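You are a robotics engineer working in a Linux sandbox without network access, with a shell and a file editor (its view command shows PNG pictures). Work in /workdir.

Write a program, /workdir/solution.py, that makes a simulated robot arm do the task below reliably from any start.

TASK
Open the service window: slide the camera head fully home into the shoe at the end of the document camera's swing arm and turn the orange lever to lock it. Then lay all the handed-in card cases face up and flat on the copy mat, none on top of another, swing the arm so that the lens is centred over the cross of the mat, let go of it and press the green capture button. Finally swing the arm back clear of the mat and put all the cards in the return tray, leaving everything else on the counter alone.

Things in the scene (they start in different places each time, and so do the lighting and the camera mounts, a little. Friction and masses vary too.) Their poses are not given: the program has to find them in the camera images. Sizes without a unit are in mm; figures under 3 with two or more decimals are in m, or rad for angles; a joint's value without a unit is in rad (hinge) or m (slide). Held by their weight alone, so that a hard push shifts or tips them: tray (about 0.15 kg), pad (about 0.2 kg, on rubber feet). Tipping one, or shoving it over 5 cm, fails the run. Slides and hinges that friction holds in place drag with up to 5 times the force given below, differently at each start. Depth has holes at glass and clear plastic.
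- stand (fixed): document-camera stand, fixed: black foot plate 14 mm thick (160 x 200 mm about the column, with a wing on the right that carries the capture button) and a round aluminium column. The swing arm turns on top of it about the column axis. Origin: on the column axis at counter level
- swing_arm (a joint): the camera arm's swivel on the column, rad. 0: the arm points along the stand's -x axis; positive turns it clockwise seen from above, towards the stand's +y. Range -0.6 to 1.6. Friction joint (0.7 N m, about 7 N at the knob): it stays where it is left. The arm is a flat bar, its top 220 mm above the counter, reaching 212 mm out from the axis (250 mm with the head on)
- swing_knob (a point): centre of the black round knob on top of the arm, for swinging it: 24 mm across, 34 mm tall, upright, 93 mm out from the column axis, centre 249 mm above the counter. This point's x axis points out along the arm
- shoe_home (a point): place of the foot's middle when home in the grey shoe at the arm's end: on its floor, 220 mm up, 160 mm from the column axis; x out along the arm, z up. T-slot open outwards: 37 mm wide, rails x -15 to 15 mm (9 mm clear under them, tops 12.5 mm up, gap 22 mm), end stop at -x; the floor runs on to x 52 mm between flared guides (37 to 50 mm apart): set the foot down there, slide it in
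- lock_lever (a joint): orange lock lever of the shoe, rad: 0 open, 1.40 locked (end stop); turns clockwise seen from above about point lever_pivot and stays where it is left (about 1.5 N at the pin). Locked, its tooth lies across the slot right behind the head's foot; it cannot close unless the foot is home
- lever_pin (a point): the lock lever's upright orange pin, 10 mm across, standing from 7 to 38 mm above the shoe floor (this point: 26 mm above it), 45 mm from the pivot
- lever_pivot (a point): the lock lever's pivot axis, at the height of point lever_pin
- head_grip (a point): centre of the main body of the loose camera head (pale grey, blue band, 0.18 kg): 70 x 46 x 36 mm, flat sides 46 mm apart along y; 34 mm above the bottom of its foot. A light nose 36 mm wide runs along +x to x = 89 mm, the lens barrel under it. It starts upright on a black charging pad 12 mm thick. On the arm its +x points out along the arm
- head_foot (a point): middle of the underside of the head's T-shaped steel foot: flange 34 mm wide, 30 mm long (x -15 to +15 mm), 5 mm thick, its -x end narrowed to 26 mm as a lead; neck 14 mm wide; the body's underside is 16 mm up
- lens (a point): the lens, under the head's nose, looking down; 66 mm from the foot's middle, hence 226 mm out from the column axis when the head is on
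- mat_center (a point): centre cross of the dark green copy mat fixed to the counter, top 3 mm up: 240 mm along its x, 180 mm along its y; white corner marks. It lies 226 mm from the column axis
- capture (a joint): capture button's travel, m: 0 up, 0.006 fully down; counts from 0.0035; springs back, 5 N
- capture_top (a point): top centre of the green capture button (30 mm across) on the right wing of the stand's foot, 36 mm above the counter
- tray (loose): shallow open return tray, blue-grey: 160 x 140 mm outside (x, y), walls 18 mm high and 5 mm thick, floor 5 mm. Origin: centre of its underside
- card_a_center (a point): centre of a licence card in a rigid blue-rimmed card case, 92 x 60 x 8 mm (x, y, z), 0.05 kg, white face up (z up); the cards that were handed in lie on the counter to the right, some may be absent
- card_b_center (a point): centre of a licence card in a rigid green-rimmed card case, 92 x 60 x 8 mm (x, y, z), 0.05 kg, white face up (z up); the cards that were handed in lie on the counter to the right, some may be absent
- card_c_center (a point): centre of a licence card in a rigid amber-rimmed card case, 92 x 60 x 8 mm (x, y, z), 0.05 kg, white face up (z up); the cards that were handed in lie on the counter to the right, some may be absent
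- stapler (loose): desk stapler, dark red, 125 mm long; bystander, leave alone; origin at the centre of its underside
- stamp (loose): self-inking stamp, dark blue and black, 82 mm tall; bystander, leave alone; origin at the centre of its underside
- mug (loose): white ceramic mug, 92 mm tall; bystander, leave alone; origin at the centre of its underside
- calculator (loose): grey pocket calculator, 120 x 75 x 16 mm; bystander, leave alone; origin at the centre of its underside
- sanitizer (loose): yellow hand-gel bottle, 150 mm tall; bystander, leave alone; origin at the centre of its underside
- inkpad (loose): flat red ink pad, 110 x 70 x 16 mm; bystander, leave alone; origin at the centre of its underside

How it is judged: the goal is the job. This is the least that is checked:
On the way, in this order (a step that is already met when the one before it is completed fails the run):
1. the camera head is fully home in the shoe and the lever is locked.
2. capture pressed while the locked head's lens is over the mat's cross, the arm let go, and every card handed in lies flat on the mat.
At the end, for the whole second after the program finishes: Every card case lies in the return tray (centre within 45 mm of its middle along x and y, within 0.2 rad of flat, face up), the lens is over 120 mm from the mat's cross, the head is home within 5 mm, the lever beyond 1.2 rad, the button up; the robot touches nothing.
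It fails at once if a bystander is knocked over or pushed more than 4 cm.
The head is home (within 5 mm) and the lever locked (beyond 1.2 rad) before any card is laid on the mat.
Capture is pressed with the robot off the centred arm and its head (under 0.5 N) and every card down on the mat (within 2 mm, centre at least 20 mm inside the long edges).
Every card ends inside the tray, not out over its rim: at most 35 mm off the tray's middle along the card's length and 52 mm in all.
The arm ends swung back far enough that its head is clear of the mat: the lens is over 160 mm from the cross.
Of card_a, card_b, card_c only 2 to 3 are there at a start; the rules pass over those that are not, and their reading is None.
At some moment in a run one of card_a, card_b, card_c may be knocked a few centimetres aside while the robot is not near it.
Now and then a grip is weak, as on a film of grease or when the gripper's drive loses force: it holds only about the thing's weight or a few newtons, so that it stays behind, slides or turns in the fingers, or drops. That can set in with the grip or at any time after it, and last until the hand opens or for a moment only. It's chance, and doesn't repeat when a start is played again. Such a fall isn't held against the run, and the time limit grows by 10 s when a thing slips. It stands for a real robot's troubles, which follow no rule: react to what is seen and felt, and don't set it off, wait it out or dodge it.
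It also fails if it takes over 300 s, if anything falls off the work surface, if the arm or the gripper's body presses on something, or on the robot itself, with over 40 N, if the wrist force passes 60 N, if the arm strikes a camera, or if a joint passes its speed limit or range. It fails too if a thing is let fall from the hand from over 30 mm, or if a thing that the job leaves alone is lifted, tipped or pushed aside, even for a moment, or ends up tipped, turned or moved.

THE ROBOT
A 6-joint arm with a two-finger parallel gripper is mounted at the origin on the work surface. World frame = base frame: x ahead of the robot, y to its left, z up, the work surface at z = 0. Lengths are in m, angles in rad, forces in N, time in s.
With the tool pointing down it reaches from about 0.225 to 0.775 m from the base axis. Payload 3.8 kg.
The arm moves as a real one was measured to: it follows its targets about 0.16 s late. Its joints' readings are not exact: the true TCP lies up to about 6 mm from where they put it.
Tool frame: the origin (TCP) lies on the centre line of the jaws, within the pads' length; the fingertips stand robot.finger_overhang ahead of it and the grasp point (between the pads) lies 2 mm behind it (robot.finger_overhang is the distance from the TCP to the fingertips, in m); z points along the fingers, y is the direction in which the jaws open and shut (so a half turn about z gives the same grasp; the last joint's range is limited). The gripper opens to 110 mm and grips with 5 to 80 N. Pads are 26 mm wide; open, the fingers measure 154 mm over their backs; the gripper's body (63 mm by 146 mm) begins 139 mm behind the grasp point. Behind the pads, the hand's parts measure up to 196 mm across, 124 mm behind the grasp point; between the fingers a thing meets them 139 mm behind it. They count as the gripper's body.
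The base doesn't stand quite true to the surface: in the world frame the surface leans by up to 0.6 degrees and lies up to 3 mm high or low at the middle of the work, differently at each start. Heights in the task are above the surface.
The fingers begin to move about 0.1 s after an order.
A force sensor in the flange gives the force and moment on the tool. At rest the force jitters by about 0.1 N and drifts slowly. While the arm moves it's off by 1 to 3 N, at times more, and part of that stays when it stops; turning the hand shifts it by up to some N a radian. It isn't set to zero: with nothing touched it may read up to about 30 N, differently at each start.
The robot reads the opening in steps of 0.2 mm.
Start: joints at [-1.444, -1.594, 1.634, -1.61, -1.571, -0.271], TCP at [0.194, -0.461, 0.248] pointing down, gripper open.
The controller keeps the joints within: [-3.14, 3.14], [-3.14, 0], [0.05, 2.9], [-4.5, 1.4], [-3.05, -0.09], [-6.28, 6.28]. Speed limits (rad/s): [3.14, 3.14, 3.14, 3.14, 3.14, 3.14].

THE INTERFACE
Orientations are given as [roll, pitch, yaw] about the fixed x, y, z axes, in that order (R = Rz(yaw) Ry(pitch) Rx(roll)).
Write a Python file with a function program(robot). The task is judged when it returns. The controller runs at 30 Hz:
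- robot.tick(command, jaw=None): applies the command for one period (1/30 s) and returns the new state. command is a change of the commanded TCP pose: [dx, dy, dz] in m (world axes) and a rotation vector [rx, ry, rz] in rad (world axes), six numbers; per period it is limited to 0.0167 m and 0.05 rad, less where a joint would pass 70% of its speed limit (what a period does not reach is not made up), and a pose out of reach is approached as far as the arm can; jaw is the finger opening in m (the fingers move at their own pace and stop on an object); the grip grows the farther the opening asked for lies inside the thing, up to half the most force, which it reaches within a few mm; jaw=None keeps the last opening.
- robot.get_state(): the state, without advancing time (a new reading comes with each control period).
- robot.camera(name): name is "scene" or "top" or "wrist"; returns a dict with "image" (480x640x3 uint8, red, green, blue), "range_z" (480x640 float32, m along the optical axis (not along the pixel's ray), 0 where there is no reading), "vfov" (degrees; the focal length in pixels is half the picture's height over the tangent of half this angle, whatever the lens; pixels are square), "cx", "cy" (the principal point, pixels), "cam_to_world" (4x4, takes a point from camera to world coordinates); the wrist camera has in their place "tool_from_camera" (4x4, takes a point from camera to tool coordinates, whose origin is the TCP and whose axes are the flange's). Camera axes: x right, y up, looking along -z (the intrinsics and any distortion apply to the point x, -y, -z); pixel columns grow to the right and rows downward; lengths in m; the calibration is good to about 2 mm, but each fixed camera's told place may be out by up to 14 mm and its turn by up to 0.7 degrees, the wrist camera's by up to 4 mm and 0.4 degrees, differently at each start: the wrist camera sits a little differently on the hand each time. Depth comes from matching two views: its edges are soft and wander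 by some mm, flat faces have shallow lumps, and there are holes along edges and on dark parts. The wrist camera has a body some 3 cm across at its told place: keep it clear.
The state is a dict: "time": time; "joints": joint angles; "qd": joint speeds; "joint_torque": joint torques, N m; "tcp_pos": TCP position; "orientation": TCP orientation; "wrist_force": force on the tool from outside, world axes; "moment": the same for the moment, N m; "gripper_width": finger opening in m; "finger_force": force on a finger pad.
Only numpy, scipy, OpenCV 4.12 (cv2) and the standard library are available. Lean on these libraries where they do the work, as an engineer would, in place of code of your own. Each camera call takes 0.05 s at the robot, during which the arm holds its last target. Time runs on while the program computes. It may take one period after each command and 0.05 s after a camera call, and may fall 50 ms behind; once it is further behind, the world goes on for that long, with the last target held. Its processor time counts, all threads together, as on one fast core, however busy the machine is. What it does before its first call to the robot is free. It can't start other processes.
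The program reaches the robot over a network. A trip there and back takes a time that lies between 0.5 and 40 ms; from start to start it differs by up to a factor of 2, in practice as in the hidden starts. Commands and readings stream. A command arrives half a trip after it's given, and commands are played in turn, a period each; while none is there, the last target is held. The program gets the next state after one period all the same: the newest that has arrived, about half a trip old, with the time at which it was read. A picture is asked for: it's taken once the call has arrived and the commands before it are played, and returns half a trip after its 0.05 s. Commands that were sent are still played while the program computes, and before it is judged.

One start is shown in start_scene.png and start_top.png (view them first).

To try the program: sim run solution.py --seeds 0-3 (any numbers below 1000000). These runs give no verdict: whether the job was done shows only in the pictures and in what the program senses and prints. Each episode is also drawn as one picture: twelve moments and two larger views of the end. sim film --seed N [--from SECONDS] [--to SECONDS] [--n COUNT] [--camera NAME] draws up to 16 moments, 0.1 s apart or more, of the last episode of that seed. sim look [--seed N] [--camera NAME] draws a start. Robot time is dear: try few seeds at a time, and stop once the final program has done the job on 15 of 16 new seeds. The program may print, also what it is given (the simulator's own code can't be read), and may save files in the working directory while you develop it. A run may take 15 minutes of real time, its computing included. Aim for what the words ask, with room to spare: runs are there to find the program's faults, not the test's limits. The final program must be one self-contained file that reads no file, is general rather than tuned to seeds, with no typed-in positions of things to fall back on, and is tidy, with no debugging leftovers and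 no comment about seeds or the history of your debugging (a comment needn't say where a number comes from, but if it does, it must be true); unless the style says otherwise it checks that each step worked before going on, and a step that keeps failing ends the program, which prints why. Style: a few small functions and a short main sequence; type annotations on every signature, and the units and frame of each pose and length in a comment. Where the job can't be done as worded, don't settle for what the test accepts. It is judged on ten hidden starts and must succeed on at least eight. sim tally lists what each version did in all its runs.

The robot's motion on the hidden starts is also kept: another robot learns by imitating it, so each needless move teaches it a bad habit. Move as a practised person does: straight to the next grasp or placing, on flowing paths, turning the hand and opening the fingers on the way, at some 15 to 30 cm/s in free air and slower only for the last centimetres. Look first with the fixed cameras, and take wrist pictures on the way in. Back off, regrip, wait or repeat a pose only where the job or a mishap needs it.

View /workdir/start_scene.png

View /workdir/start_top.png

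```bash
cd /workdir; ls -la; sim --help; sim run --help; sim film --help; sim look --help; nproc; python3 -V; python3 -c "import matplotlib, PIL"
```

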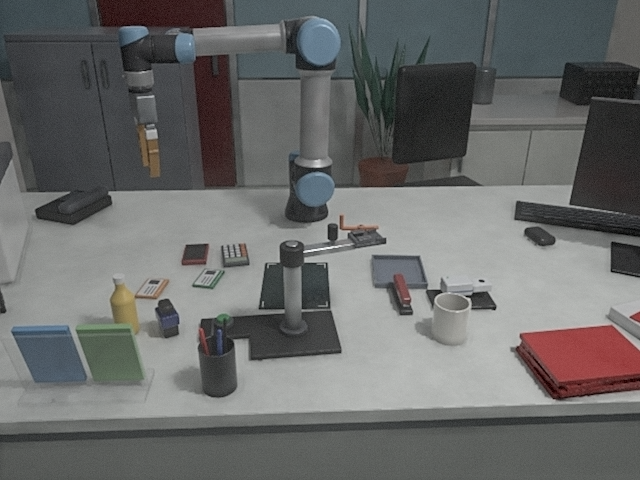

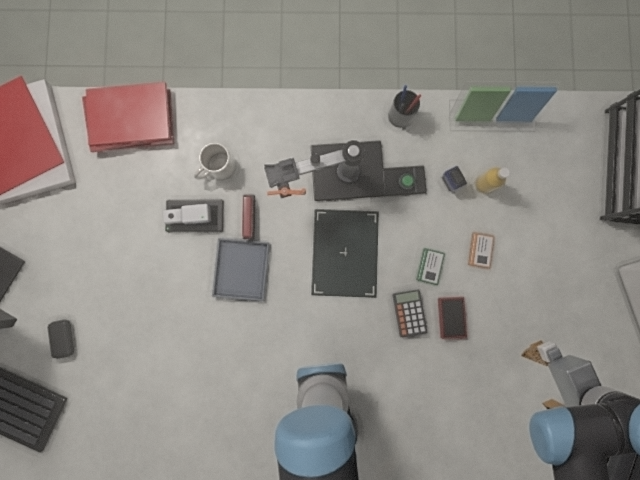

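```text
total 796
drwxr-xr-x  3 agent agent   4096 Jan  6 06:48 .
drwxr-xr-x 23 root  root    4096 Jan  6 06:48 ..
drwxr-xr-x  2 agent agent   4096 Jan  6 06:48 pics
-rw-r--r--  1 agent agent 429127 Jan  1  1970 start_scene.png
-rw-r--r--  1 agent agent 370151 Jan  1  1970 start_top.png
usage: sim [-h] {run,look,film,tally} ...

positional arguments:
  {run,look,film,tally}

options:
  -h, --help            show this help message and exit
usage: sim run [-h] [--seeds SEEDS] [--film] program

positional arguments:
  program

options:
  -h, --help     show this help message and exit
  --seeds SEEDS
  --film
usage: sim film [-h] [--seed SEED] [--from START] [--to STOP] [--n N]
                [--camera CAMERA]

options:
  -h, --help       show this help message and exit
  --seed SEED
  --from START
  --to STOP
  --n N
  --camera CAMERA
usage: sim look [-h] [--seed SEED] [--camera CAMERA]

options:
  -h, --help       show this help message and exit
  --seed SEED
  --camera CAMERA
4
Python 3.13.15
Traceback (most recent call last):
  File "<string>", line 1, in <module>
    import matplotlib, PIL
ModuleNotFoundError: No module named 'matplotlib'
```

```bash
cd /workdir; mkdir -p data; cat > probe.py <<'E'
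import numpy as np, pickle, time, os
def program(robot):
    d={n:robot.camera(n) for n in ("top","scene","wrist")}
    d['state']=robot.get_state()
    print(d['state'], robot.finger_overhang, [a for a in dir(robot) if not a.startswith('_')])
    for n in ("top","scene","wrist"):
        print({k:v for k,v in d[n].items() if k not in('image','range_z')})
    k=len(os.listdir('data'))
    pickle.dump(d,open(f'data/start{k}_{os.getpid()}.pkl','wb'))
E
sim run probe.py --seeds 0-7; ls data pics; sim tally
```

```text
seed 0: ran (1.53 s)
  peaks (forces smoothed over 0.04 s; joint_speed as a share of its limit): {'wrist_N': 0.03, 'joint_speed': 0.0}
  printed:
    {'time': 0.225, 'joints': array([-1.44432 , -1.59432 ,  1.633824, -1.61028 , -1.570812, -0.271368]), 'qd': array([-0.00082031,  0.0012623 ,  0.00070071,  0.00204432, -0.00141092,
            0.00067764]), 'joint_torque': array([-1.04082380e-01, -2.32117886e+01, -2.45872772e+01, -2.81788936e+00,
           -2.11681545e-02, -1.31983842e-02]), 'tcp_pos': array([ 0.19368484, -0.4609414 ,  0.24809884]), 'orientation': array([-3.14158300e+00, -2.37841347e-05,  1.96864065e+00]), 'wrist_force': array([  4.05227569,   7.02575517, -11.80772348]), 'moment': array([ 0.2577396 , -0.24296133, -0.06181653]), 'finger_force': 0.0, 'gripper_width': 0.11046600000000001} 0.017 ['MotionError', 'camera', 'finger_overhang', 'get_state', 'tick']
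    {'vfov': 53.65785119622304, 'cx': 322.7468118712794, 'cy': 229.76259761783268, 'cam_to_world': array([[-0.01303197,  0.99551959, -0.09365316,  0.42264135],
           [-0.99990656, -0.01336129, -0.00289019,  0.00192862],
           [-0.00412857,  0.09360675,  0.99560069,  1.30148578],
           [ 0.        ,  0.        ,  0.        ,  1.        ]])}
    {'vfov': 46.88335248182589, 'cx': 319.0029299779018, 'cy': 235.0004596628826, 'cam_to_world': array([[ 0.0655631 , -0.43497136,  0.89805423,  1.75861183],
           [ 0.99771003,  0.01358686, -0.06625777, -0.06887812],
           [ 0.01661849,  0.90034178,  0.43486609,  0.77257786],
           [ 0.        ,  0.        ,  0.        ,  1.        ]])}
    {'vfov': 68.69482536531926, 'cx': 315.5254933125584, 'cy': 237.87306708417765, 'tool_from_camera': array([[-5.59663259e-04, -9.77548451e-01, -2.10710021e-01,
            -6.93404144e-02],
           [-9.99999736e-01,  6.44961200e-04, -3.36090854e-04,
             1.43090289e-02],
           [ 4.64444882e-04,  2.10709777e-01, -9.77548553e-01,
            -2.03960979e-01],
           [ 0.00000000e+00,  0.00000000e+00,  0.00000000e+00,
             1.00000000e+00]])}
seed 1: ran (1.52 s)
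  peaks (forces smoothed over 0.04 s; joint_speed as a share of its limit): {'wrist_N': 0.05, 'joint_speed': 0.0}
  printed:
    {'time': 0.2167, 'joints': array([-1.44432 , -1.59432 ,  1.633836, -1.610316, -1.570848, -0.27132 ]), 'qd': array([-0.00176131,  0.00146521, -0.00055191, -0.00043724, -0.00188165,
            0.00141488]), 'joint_torque': array([ 2.05228909e-01, -2.34138204e+01, -2.45676426e+01, -2.82372570e+00,
            2.79980494e-02, -1.04551974e-02]), 'tcp_pos': array([ 0.19367422, -0.46095041,  0.24809654]), 'orientation': array([-3.14154189e+00, -1.03097619e-05,  1.96859265e+00]), 'wrist_force': array([ 0.95744782, -6.83113596, -2.85310235]), 'moment': array([-0.07906841, -0.02057349, -0.01449593]), 'finger_force': 0.0, 'gripper_width': 0.11046600000000001} 0.017 ['MotionError', 'camera', 'finger_overhang', 'get_state', 'tick']
    {'vfov': 53.65785119622304, 'cx': 322.7468118712794, 'cy': 229.76259761783268, 'cam_to_world': array([[-0.01988183,  0.99520071, -0.09581365,  0.4058996 ],
           [-0.99977524, -0.02049537, -0.00542354,  0.02348544],
           [-0.00736124,  0.09568429,  0.99538451,  1.31441164],
           [ 0.        ,  0.        ,  0.        ,  1.        ]])}
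    {'vfov': 46.88335248182589, 'cx': 319.0029299779018, 'cy': 235.0004596628826, 'cam_to_world': array([[ 0.08315088, -0.4134759 ,  0.90671033,  1.77067898],
           [ 0.99647665,  0.02448759, -0.08021623, -0.08325984],
           [ 0.01096432,  0.91018572,  0.41405524,  0.71412319],
           [ 0.        ,  0.        ,  0.        ,  1.        ]])}
    {'vfov': 68.69482536531926, 'cx': 315.5254933125584, 'cy': 237.87306708417765, 'tool_from_camera': array([[-5.59663259e-04, -9.77548451e-01, -2.10710021e-01,
            -6.93406297e-02],
           [-9.99999736e-01,  6.44961200e-04, -3.36090854e-04,
             1.43103451e-02],
           [ 4.64444882e-04,  2.10709777e-01, -9.77548553e-01,
            -2.03958855e-01],
           [ 0.00000000e+00,  0.00000000e+00,  0.00000000e+00,
             1.00000000e+00]])}
seed 2: ran (1.53 s)
  peaks (forces smoothed over 0.04 s; joint_speed as a share of its limit): {'wrist_N': 0.03, 'joint_speed': 0.0}
  printed:
    {'time': 0.225, 'joints': array([-1.444308, -1.594272,  1.633788, -1.610292, -1.570776, -0.271308]), 'qd': array([-0.00183237,  0.00121297, -0.00025728, -0.00494631,  0.00170352,
           -0.00127951]), 'joint_torque': array([-1.53767059e-01, -2.31578488e+01, -2.45927761e+01, -2.83962796e+00,
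           -3.04571373e-02, -1.02885094e-03]), 'tcp_pos': array([ 0.19370451, -0.46095765,  0.24809462]), 'orientation': array([ 3.14156762e+00, -1.41358501e-05,  1.96859265e+00]), 'wrist_force': array([ -0.50755859,  -2.4003488 , -10.11280415]), 'moment': array([-0.02726767,  0.13603839, -0.02615106]), 'finger_force': 0.0, 'gripper_width': 0.11046600000000001} 0.017 ['MotionError', 'camera', 'finger_overhang', 'get_state', 'tick']
    {'vfov': 53.65785119622304, 'cx': 322.7468118712794, 'cy': 229.76259761783268, 'cam_to_world': array([[ 0.01322619,  0.99443127, -0.10455389,  0.41112383],
           [-0.99976382,  0.01495504,  0.01576884,  0.02668467],
           [ 0.01724464,  0.10432064,  0.9943942 ,  1.32712805],
           [ 0.        ,  0.        ,  0.        ,  1.        ]])}
    {'vfov': 46.88335248182589, 'cx': 319.0029299779018, 'cy': 235.0004596628826, 'cam_to_world': array([[ 0.05847071, -0.43435156,  0.89884364,  1.77389758],
           [ 0.99825523,  0.03285853, -0.04905918, -0.05717021],
           [-0.00822575,  0.9001439 ,  0.43551498,  0.74953732],
           [ 0.        ,  0.        ,  0.        ,  1.        ]])}
    {'vfov': 68.69482536531926, 'cx': 315.5254933125584, 'cy': 237.87306708417765, 'tool_from_camera': array([[-5.59663259e-04, -9.77548451e-01, -2.10710021e-01,
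            -6.93425016e-02],
           [-9.99999736e-01,  6.44961200e-04, -3.36090854e-04,
             1.43102693e-02],
           [ 4.64444882e-04,  2.10709777e-01, -9.77548553e-01,
            -2.03957244e-01],
           [ 0.00000000e+00,  0.00000000e+00,  0.00000000e+00,
             1.00000000e+00]])}
seed 3: ran (1.57 s)
  peaks (forces smoothed over 0.04 s; joint_speed as a share of its limit): {'wrist_N': 0.02, 'joint_speed': 0.0}
  printed:
    {'time': 0.25, 'joints': array([-1.444296, -1.594332,  1.6338  , -1.610268, -1.570824, -0.27132 ]), 'qd': array([ 1.07279444e-03,  4.91005255e-04,  4.30482639e-05, -3.38016193e-04,
           -4.30516433e-04, -7.65126979e-04]), 'joint_torque': array([-2.61516113e-01, -2.33742137e+01, -2.45531674e+01, -2.82336422e+00,
           -1.28299306e-02,  1.19794553e-02]), 'tcp_pos': array([ 0.19369246, -0.46094046,  0.24811522]), 'orientation': array([-3.14156501e+00, -3.87768074e-06,  1.96861665e+00]), 'wrist_force': array([3.34751653, 0.13175232, 0.49770298]), 'moment': array([ 0.01149797, -0.05757082, -0.03973442]), 'finger_force': 0.0, 'gripper_width': 0.11046600000000001} 0.017 ['MotionError', 'camera', 'finger_overhang', 'get_state', 'tick']
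    {'vfov': 53.65785119622304, 'cx': 322.7468118712794, 'cy': 229.76259761783268, 'cam_to_world': array([[ 0.023733  ,  0.99659597, -0.07895069,  0.41240263],
           [-0.99969619,  0.02313268, -0.00850973,  0.01577919],
           [-0.00665442,  0.07912866,  0.9968422 ,  1.32369758],
           [ 0.        ,  0.        ,  0.        ,  1.        ]])}
    {'vfov': 46.88335248182589, 'cx': 319.0029299779018, 'cy': 235.0004596628826, 'cam_to_world': array([[ 0.06119114, -0.44595911,  0.89295919,  1.76955115],
           [ 0.99811085,  0.03228034, -0.05227543, -0.06778047],
           [-0.00551232,  0.89447105,  0.44709189,  0.76015   ],
           [ 0.        ,  0.        ,  0.        ,  1.        ]])}
    {'vfov': 68.69482536531926, 'cx': 315.5254933125584, 'cy': 237.87306708417765, 'tool_from_camera': array([[-5.59663259e-04, -9.77548451e-01, -2.10710021e-01,
            -6.93415085e-02],
           [-9.99999736e-01,  6.44961200e-04, -3.36090854e-04,
             1.43092707e-02],
           [ 4.64444882e-04,  2.10709777e-01, -9.77548553e-01,
            -2.03959610e-01],
           [ 0.00000000e+00,  0.00000000e+00,  0.00000000e+00,
             1.00000000e+00]])}
seed 4: ran (1.52 s)
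  peaks (forces smoothed over 0.04 s; joint_speed as a share of its limit): {'wrist_N': 0.03, 'joint_speed': 0.0}
  printed:
    {'time': 0.2083, 'joints': array([-1.444284, -1.594296,  1.633812, -1.610268, -1.5708  , -0.271284]), 'qd': array([ 1.66919754e-03, -2.75840367e-05,  2.77804376e-03,  3.83602748e-04,
           -1.18309930e-03,  4.18704410e-04]), 'joint_torque': array([ 1.70874516e-01, -2.35172273e+01, -2.45663467e+01, -2.79308783e+00,
            4.84623772e-03,  2.74736864e-02]), 'tcp_pos': array([ 0.19370558, -0.46093615,  0.24809198]), 'orientation': array([ 3.14158431e+00, -4.36899624e-05,  1.96859265e+00]), 'wrist_force': array([-8.39888206, -0.59413507, -2.43484956]), 'moment': array([-0.01514597,  0.27484397, -0.05604518]), 'finger_force': 0.0, 'gripper_width': 0.11046600000000001} 0.017 ['MotionError', 'camera', 'finger_overhang', 'get_state', 'tick']
    {'vfov': 53.65785119622304, 'cx': 322.7468118712794, 'cy': 229.76259761783268, 'cam_to_world': array([[ 0.00662058,  0.9948845 , -0.10080176,  0.4054417 ],
           [-0.9998782 ,  0.00516145, -0.01472922,  0.01082159],
           [-0.01413359,  0.100887  ,  0.99479749,  1.3171485 ],
           [ 0.        ,  0.        ,  0.        ,  1.        ]])}
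    {'vfov': 46.88335248182589, 'cx': 319.0029299779018, 'cy': 235.0004596628826, 'cam_to_world': array([[ 0.06398751, -0.40945499,  0.91008363,  1.77819984],
           [ 0.99787999,  0.03710785, -0.05346526, -0.04161646],
           [-0.01187963,  0.91157535,  0.41096138,  0.75247352],
           [ 0.        ,  0.        ,  0.        ,  1.        ]])}
    {'vfov': 68.69482536531926, 'cx': 315.5254933125584, 'cy': 237.87306708417765, 'tool_from_camera': array([[-5.59663259e-04, -9.77548451e-01, -2.10710021e-01,
            -6.93398509e-02],
           [-9.99999736e-01,  6.44961200e-04, -3.36090854e-04,
             1.43109994e-02],
           [ 4.64444882e-04,  2.10709777e-01, -9.77548553e-01,
            -2.03958623e-01],
           [ 0.00000000e+00,  0.00000000e+00,  0.00000000e+00,
             1.00000000e+00]])}
seed 5: ran (1.52 s)
  peaks (forces smoothed over 0.04 s; joint_speed as a share of its limit): {'wrist_N': 0.03, 'joint_speed': 0.0}
  printed:
    {'time': 0.2167, 'joints': array([-1.444296, -1.594272,  1.633824, -1.610268, -1.570776, -0.271308]), 'qd': array([ 1.13101272e-03, -8.21406168e-05,  1.95203911e-04, -2.25432945e-03,
           -6.68185707e-04, -9.94567204e-04]), 'joint_torque': array([-1.40666167e-01, -2.30914114e+01, -2.46106715e+01, -2.82782344e+00,
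            1.70983439e-02,  9.64728947e-03]), 'tcp_pos': array([ 0.19370751, -0.46093547,  0.24807452]), 'orientation': array([ 3.14155154e+00, -7.19411213e-05,  1.96860465e+00]), 'wrist_force': array([ 1.4326311 , -8.45863183, -1.74229324]), 'moment': array([-0.44162221, -0.13037972,  0.22085706]), 'finger_force': 0.0, 'gripper_width': 0.11046600000000001} 0.017 ['MotionError', 'camera', 'finger_overhang', 'get_state', 'tick']
    {'vfov': 53.65785119622304, 'cx': 322.7468118712794, 'cy': 229.76259761783268, 'cam_to_world': array([[-0.02154951,  0.99565347, -0.09060784,  0.4093628 ],
           [-0.99972929, -0.0206647 ,  0.01069218,  0.02079979],
           [ 0.00877332,  0.09081372,  0.99582925,  1.30271085],
           [ 0.        ,  0.        ,  0.        ,  1.        ]])}
    {'vfov': 46.88335248182589, 'cx': 319.0029299779018, 'cy': 235.0004596628826, 'cam_to_world': array([[ 5.45193743e-02, -4.25647479e-01,  9.03245184e-01,
             1.76876116e+00],
           [ 9.98205215e-01,  7.85434962e-04, -5.98809784e-02,
            -7.81868733e-02],
           [ 2.47787471e-02,  9.04888726e-01,  4.24926355e-01,
             7.51233537e-01],
           [ 0.00000000e+00,  0.00000000e+00,  0.00000000e+00,
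             1.00000000e+00]])}
    {'vfov': 68.69482536531926, 'cx': 315.5254933125584, 'cy': 237.87306708417765, 'tool_from_camera': array([[-5.59663259e-04, -9.77548451e-01, -2.10710021e-01,
            -6.93425328e-02],
           [-9.99999736e-01,  6.44961200e-04, -3.36090854e-04,
             1.43093428e-02],
           [ 4.64444882e-04,  2.10709777e-01, -9.77548553e-01,
            -2.03958562e-01],
           [ 0.00000000e+00,  0.00000000e+00,  0.00000000e+00,
             1.00000000e+00]])}
seed 6: ran (1.53 s)
  peaks (forces smoothed over 0.04 s; joint_speed as a share of its limit): {'wrist_N': 0.04, 'joint_speed': 0.0}
  printed:
    {'time': 0.225, 'joints': array([-1.444284, -1.594272,  1.633836, -1.610304, -1.5708  , -0.271296]), 'qd': array([-0.00228653, -0.00306815, -0.00065285,  0.00071324, -0.0033508 ,
           -0.00171481]), 'joint_torque': array([ 7.40108634e-02, -2.33483114e+01, -2.45826343e+01, -2.83190847e+00,
            9.11489943e-03,  7.12284714e-03]), 'tcp_pos': array([ 0.19370628, -0.46094167,  0.24807222]), 'orientation': array([ 3.14158110e+00, -5.52509552e-05,  1.96860465e+00]), 'wrist_force': array([-3.37617079,  9.48570056,  1.16698674]), 'moment': array([0.26306096, 0.06323004, 0.28964076]), 'finger_force': 0.0, 'gripper_width': 0.11046600000000001} 0.017 ['MotionError', 'camera', 'finger_overhang', 'get_state', 'tick']
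    {'vfov': 53.65785119622304, 'cx': 322.7468118712794, 'cy': 229.76259761783268, 'cam_to_world': array([[ 0.01588293,  0.997136  , -0.07394279,  0.44211131],
           [-0.9998612 ,  0.0162114 ,  0.00384406,  0.00571227],
           [ 0.00503177,  0.07387147,  0.99725508,  1.31457554],
           [ 0.        ,  0.        ,  0.        ,  1.        ]])}
    {'vfov': 46.88335248182589, 'cx': 319.0029299779018, 'cy': 235.0004596628826, 'cam_to_world': array([[ 0.06823545, -0.43112606,  0.89970787,  1.76743142],
           [ 0.99765372,  0.02445585, -0.06394497, -0.06495803],
           [ 0.00556522,  0.90196022,  0.43178327,  0.75537929],
           [ 0.        ,  0.        ,  0.        ,  1.        ]])}
    {'vfov': 68.69482536531926, 'cx': 315.5254933125584, 'cy': 237.87306708417765, 'tool_from_camera': array([[-5.59663259e-04, -9.77548451e-01, -2.10710021e-01,
            -6.93408731e-02],
           [-9.99999736e-01,  6.44961200e-04, -3.36090854e-04,
             1.43100637e-02],
           [ 4.64444882e-04,  2.10709777e-01, -9.77548553e-01,
            -2.03959040e-01],
           [ 0.00000000e+00,  0.00000000e+00,  0.00000000e+00,
             1.00000000e+00]])}
seed 7: ran (1.56 s)
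  peaks (forces smoothed over 0.04 s; joint_speed as a share of its limit): {'wrist_N': 0.02, 'joint_speed': 0.0}
  printed:
    {'time': 0.2417, 'joints': array([-1.44432 , -1.594308,  1.633788, -1.610304, -1.5708  , -0.271272]), 'qd': array([-1.57179364e-03,  4.04992723e-05, -8.46496209e-04, -1.05649085e-04,
           -2.66589866e-03, -4.82229064e-04]), 'joint_torque': array([ -0.26293234, -23.12476602, -24.57690559,  -2.81662629,
            -0.03644342,  -0.0428899 ]), 'tcp_pos': array([ 0.19369136, -0.46096178,  0.24811316]), 'orientation': array([-3.14158170e+00,  2.56769576e-05,  1.96854465e+00]), 'wrist_force': array([ 2.17395914, -6.7599109 ,  0.6694055 ]), 'moment': array([-0.137793  , -0.04094438,  0.06987121]), 'finger_force': 0.0, 'gripper_width': 0.11046600000000001} 0.017 ['MotionError', 'camera', 'finger_overhang', 'get_state', 'tick']
    {'vfov': 53.65785119622304, 'cx': 322.7468118712794, 'cy': 229.76259761783268, 'cam_to_world': array([[ 0.03354503,  0.99241246, -0.11828877,  0.38371021],
           [-0.99921079,  0.03078256, -0.02510432, -0.00144684],
           [-0.02127261,  0.11903755,  0.99266185,  1.3003404 ],
           [ 0.        ,  0.        ,  0.        ,  1.        ]])}
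    {'vfov': 46.88335248182589, 'cx': 319.0029299779018, 'cy': 235.0004596628826, 'cam_to_world': array([[ 0.0836172 , -0.41889489,  0.90417655,  1.74715662],
           [ 0.99640017,  0.04785702, -0.06997431, -0.08108213],
           [-0.01395931,  0.90677273,  0.42138861,  0.73291111],
           [ 0.        ,  0.        ,  0.        ,  1.        ]])}
    {'vfov': 68.69482536531926, 'cx': 315.5254933125584, 'cy': 237.87306708417765, 'tool_from_camera': array([[-5.59663259e-04, -9.77548451e-01, -2.10710021e-01,
            -6.93404572e-02],
           [-9.99999736e-01,  6.44961200e-04, -3.36090854e-04,
             1.43119882e-02],
           [ 4.64444882e-04,  2.10709777e-01, -9.77548553e-01,
            -2.03956633e-01],
           [ 0.00000000e+00,  0.00000000e+00,  0.00000000e+00,
             1.00000000e+00]])}
8 run
data:
start0_872.pkl
start1_873.pkl
start2_871.pkl
start3_869.pkl
start4_1425.pkl
start5_1431.pkl
start6_1427.pkl
start7_1434.pkl

pics:
version 1, probe.py: 8 runs, on seeds 0-7; peak wrist force 0 N, highest fall 0 mm, largest shift of a thing to be left alone 0 mm
The program as it stands hasn't run.
```

```bash
cd /workdir; cat > v.py <<'E'
import numpy as np, pickle, cv2, glob
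D=[pickle.load(open(f,'rb')) for f in sorted(glob.glob('data/start*'))]
def cloud(c,T=None):
    T=c['cam_to_world'] if T is None else T
    f=240/np.tan(np.radians(c['vfov'])/2)
    v,u=np.mgrid[:480,:640]; z=c['range_z']
    P=np.stack([(u-c['cx'])/f*z,-(v-c['cy'])/f*z,-z],-1)
    P=P@T[:3,:3].T+T[:3,3]; P[z==0]=np.nan
    return P
if __name__=='__main__':
    ims=[cv2.resize(d['top']['image'][90:370,130:550,::-1],None,fx=1.8,fy=1.8,interpolation=cv2.INTER_CUBIC) for d in D]
    cv2.imwrite('pics/a.png',np.vstack([np.hstack(ims[i:i+2]) for i in range(0,8,2)]))
    ims=[]
    for d in D[:4]:
        z=np.nan_to_num(cloud(d['top'])[...,2],nan=-1)
        for lo,hi in((-.02,.04),(0,.3)):
            im=cv2.applyColorMap(np.clip((z-lo)/(hi-lo)*255,0,255).astype('u1'),cv2.COLORMAP_TURBO); im[z==-1]=0
            ims.append(cv2.resize(im[90:370,130:550],None,fx=1.8,fy=1.8,interpolation=cv2.INTER_NEAREST))
    cv2.imwrite('pics/b.png',np.vstack([np.hstack(ims[i:i+2]) for i in range(0,8,2)]))
    cv2.imwrite('pics/c.png',np.hstack([D[0]['wrist']['image'][...,::-1],D[1]['scene']['image'][...,::-1]]))
E
python3 v.py
```

View /workdir/pics/a.png

View /workdir/pics/b.png

View /workdir/pics/c.png

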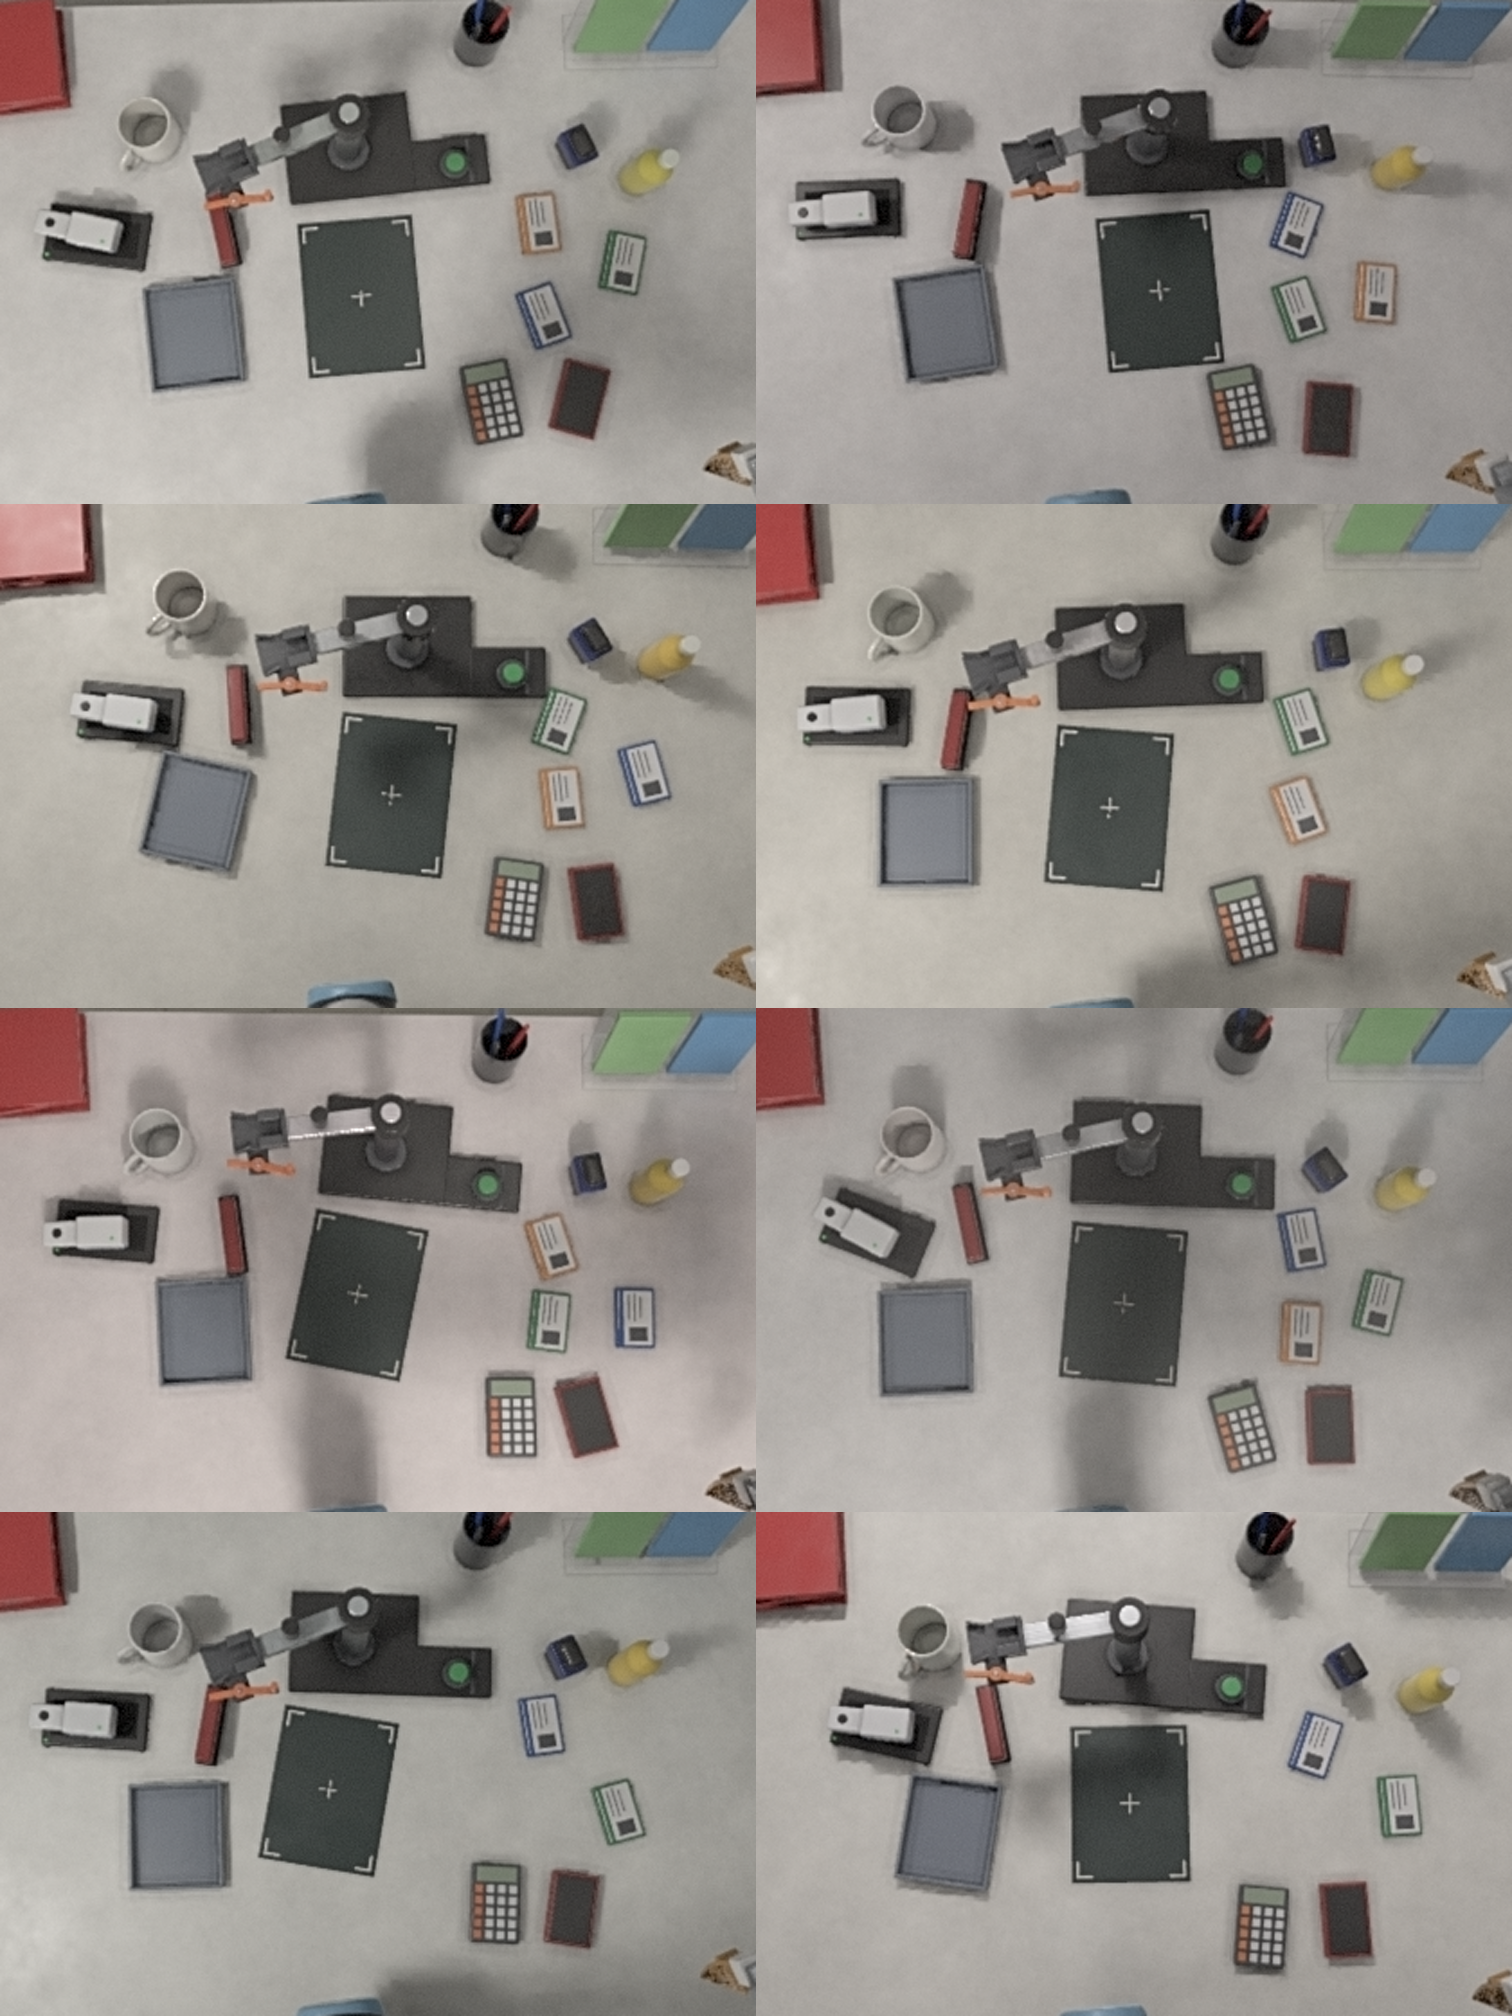

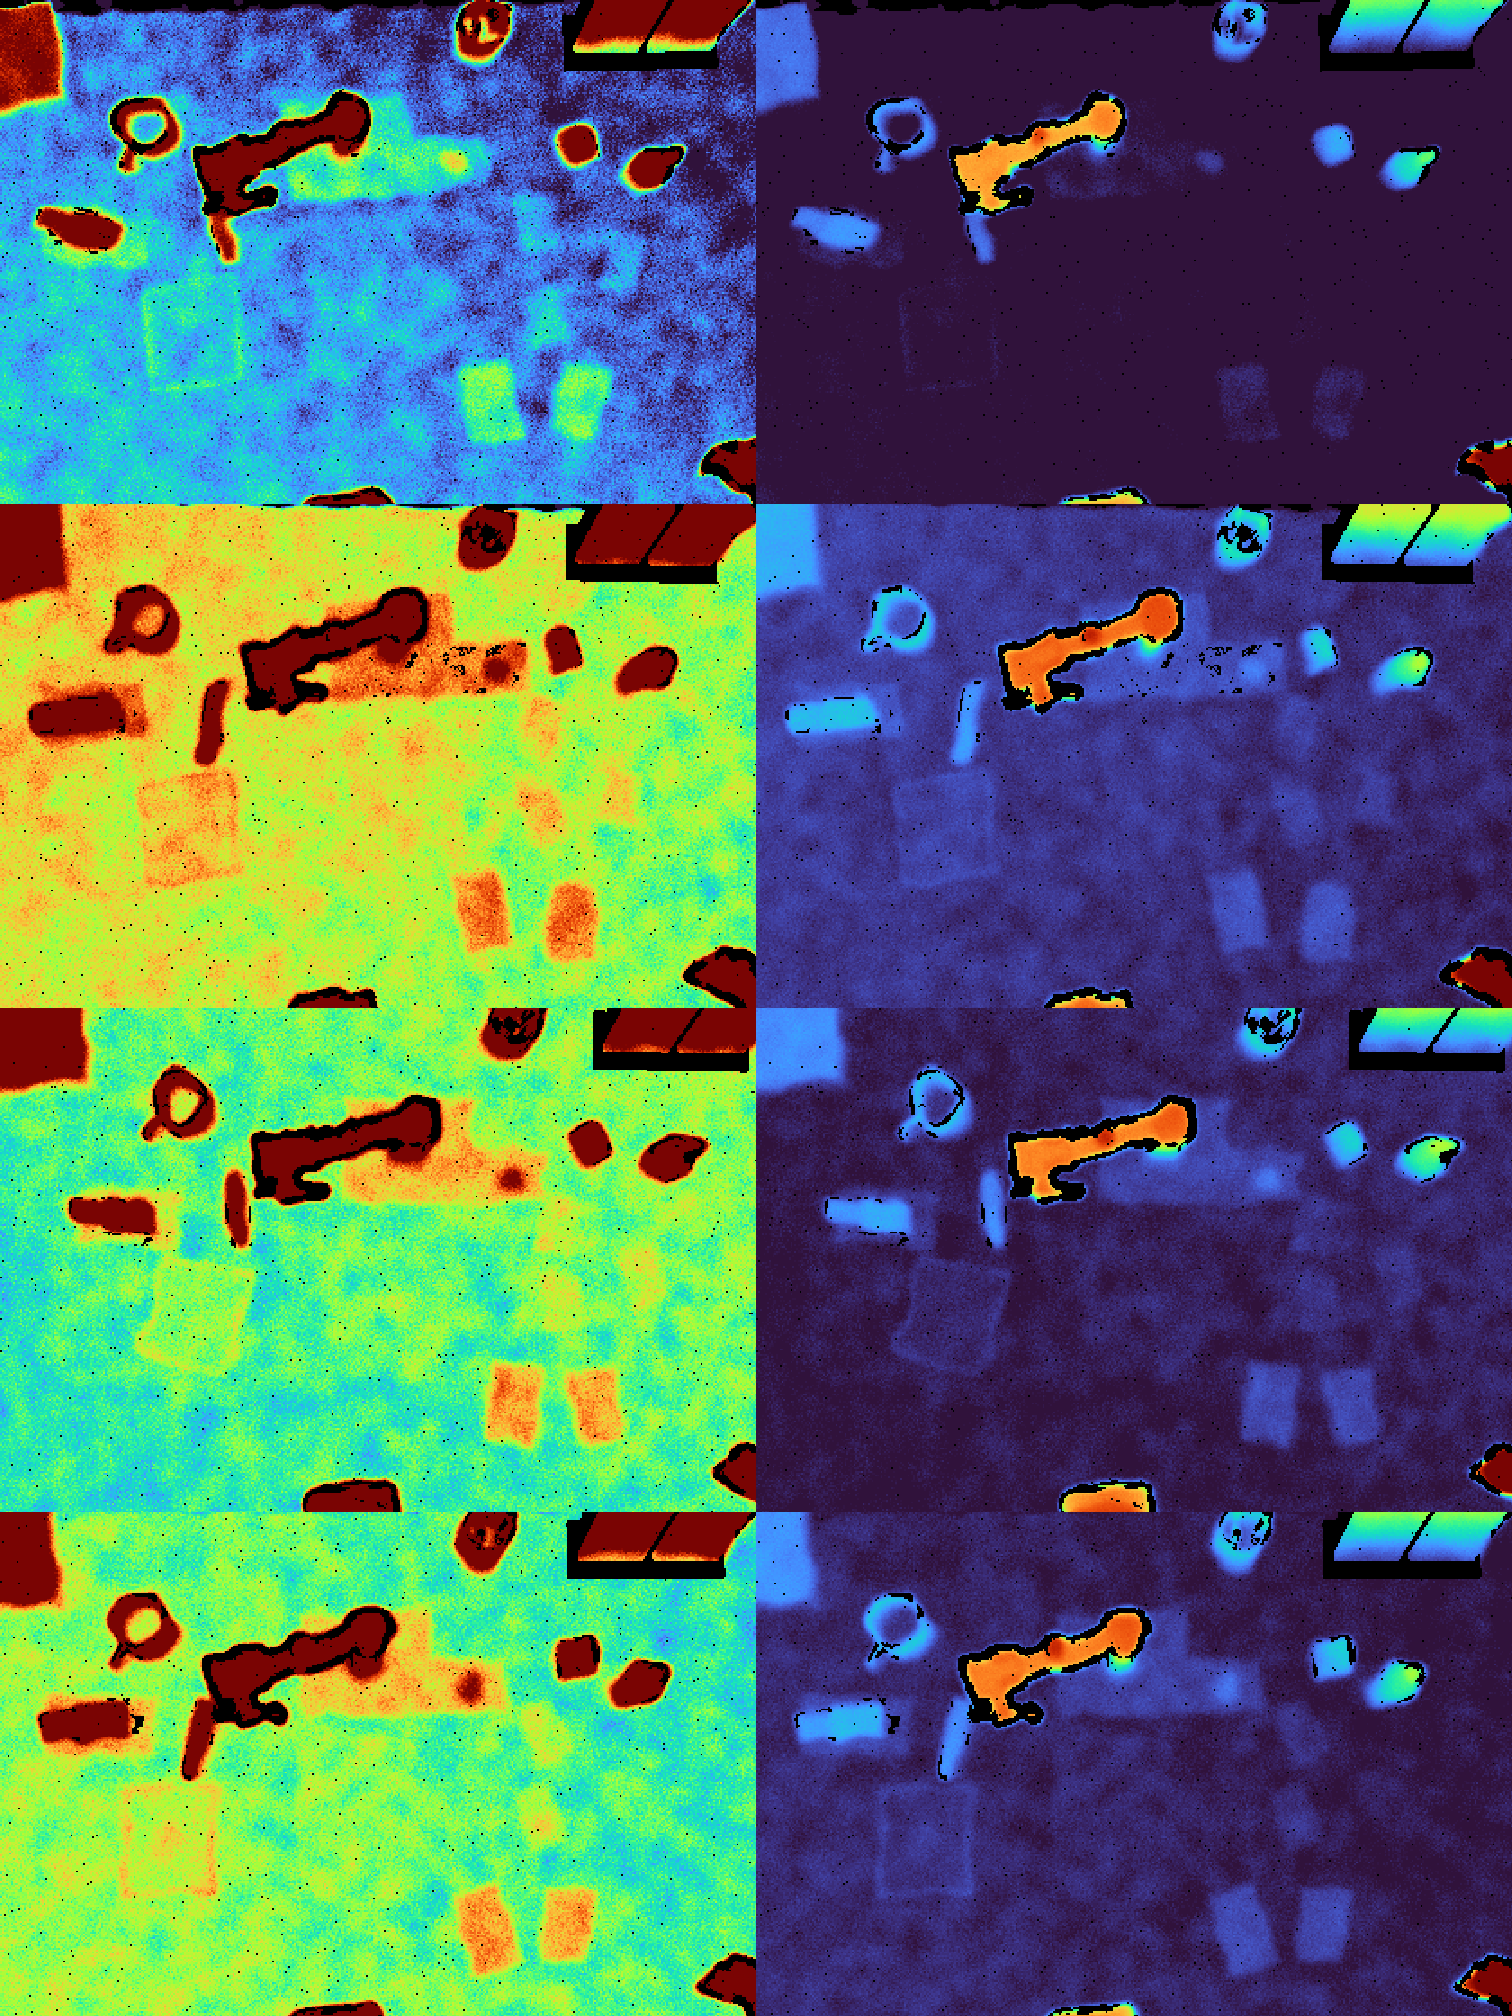

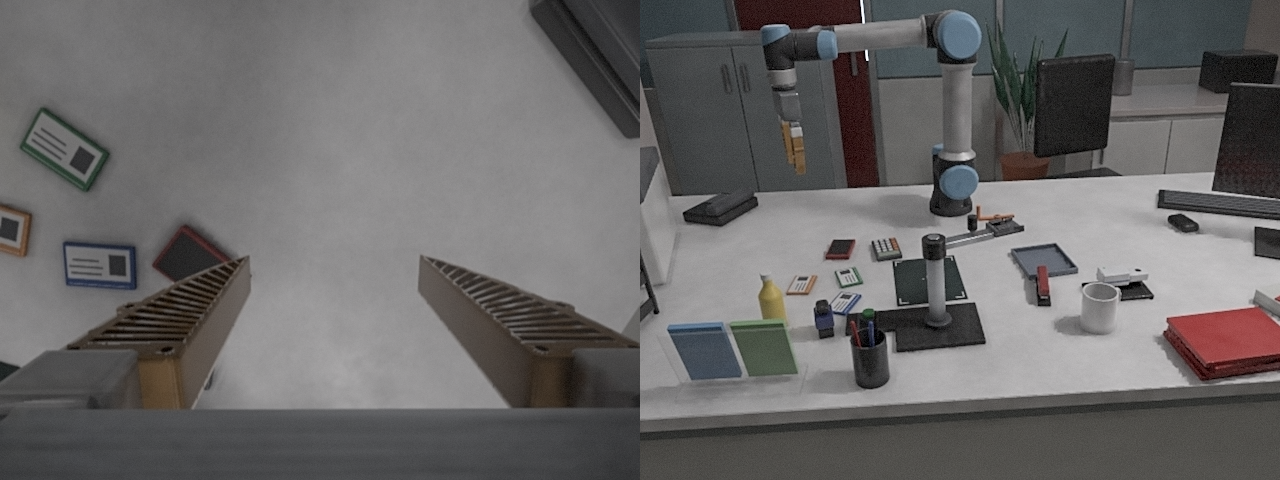

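```bash
cd /workdir; python3 - <<'E'
from v import *
for d,pts in ((D[0],dict(head=(95,230),shoe=(232,160),col=(348,112),mat=(361,298),card=(543,315),tray=(195,333),btn=(455,163))),(D[1],dict(head=(845-756,210),shoe=(1040-756,148),col=(1158-756,108),mat=(1160-756,290),card=(1300-756,310),tray=(946-756,322)))):
    P=cloud(d['top'])
    for k,(u,v) in pts.items():
        u=int(u/1.8+130);v=int(v/1.8+90);print(k,np.nanmedian(P[v-2:v+3,u-2:u+3].reshape(-1,3),0).round(3))
E
```

```text
head [0.569 0.406 0.058]
shoe [0.638 0.18  0.215]
col [0.694 0.025 0.223]
mat [ 0.462  0.012 -0.003]
card [ 0.429 -0.266 -0.002]
tray [ 0.412  0.268 -0.007]
btn [ 0.666 -0.136  0.017]
head [0.6   0.388 0.08 ]
shoe [0.661 0.095 0.233]
col [ 0.713 -0.059  0.247]
mat [ 0.491 -0.081  0.015]
card [ 0.464 -0.296  0.021]
tray [0.44  0.245 0.02 ]
```

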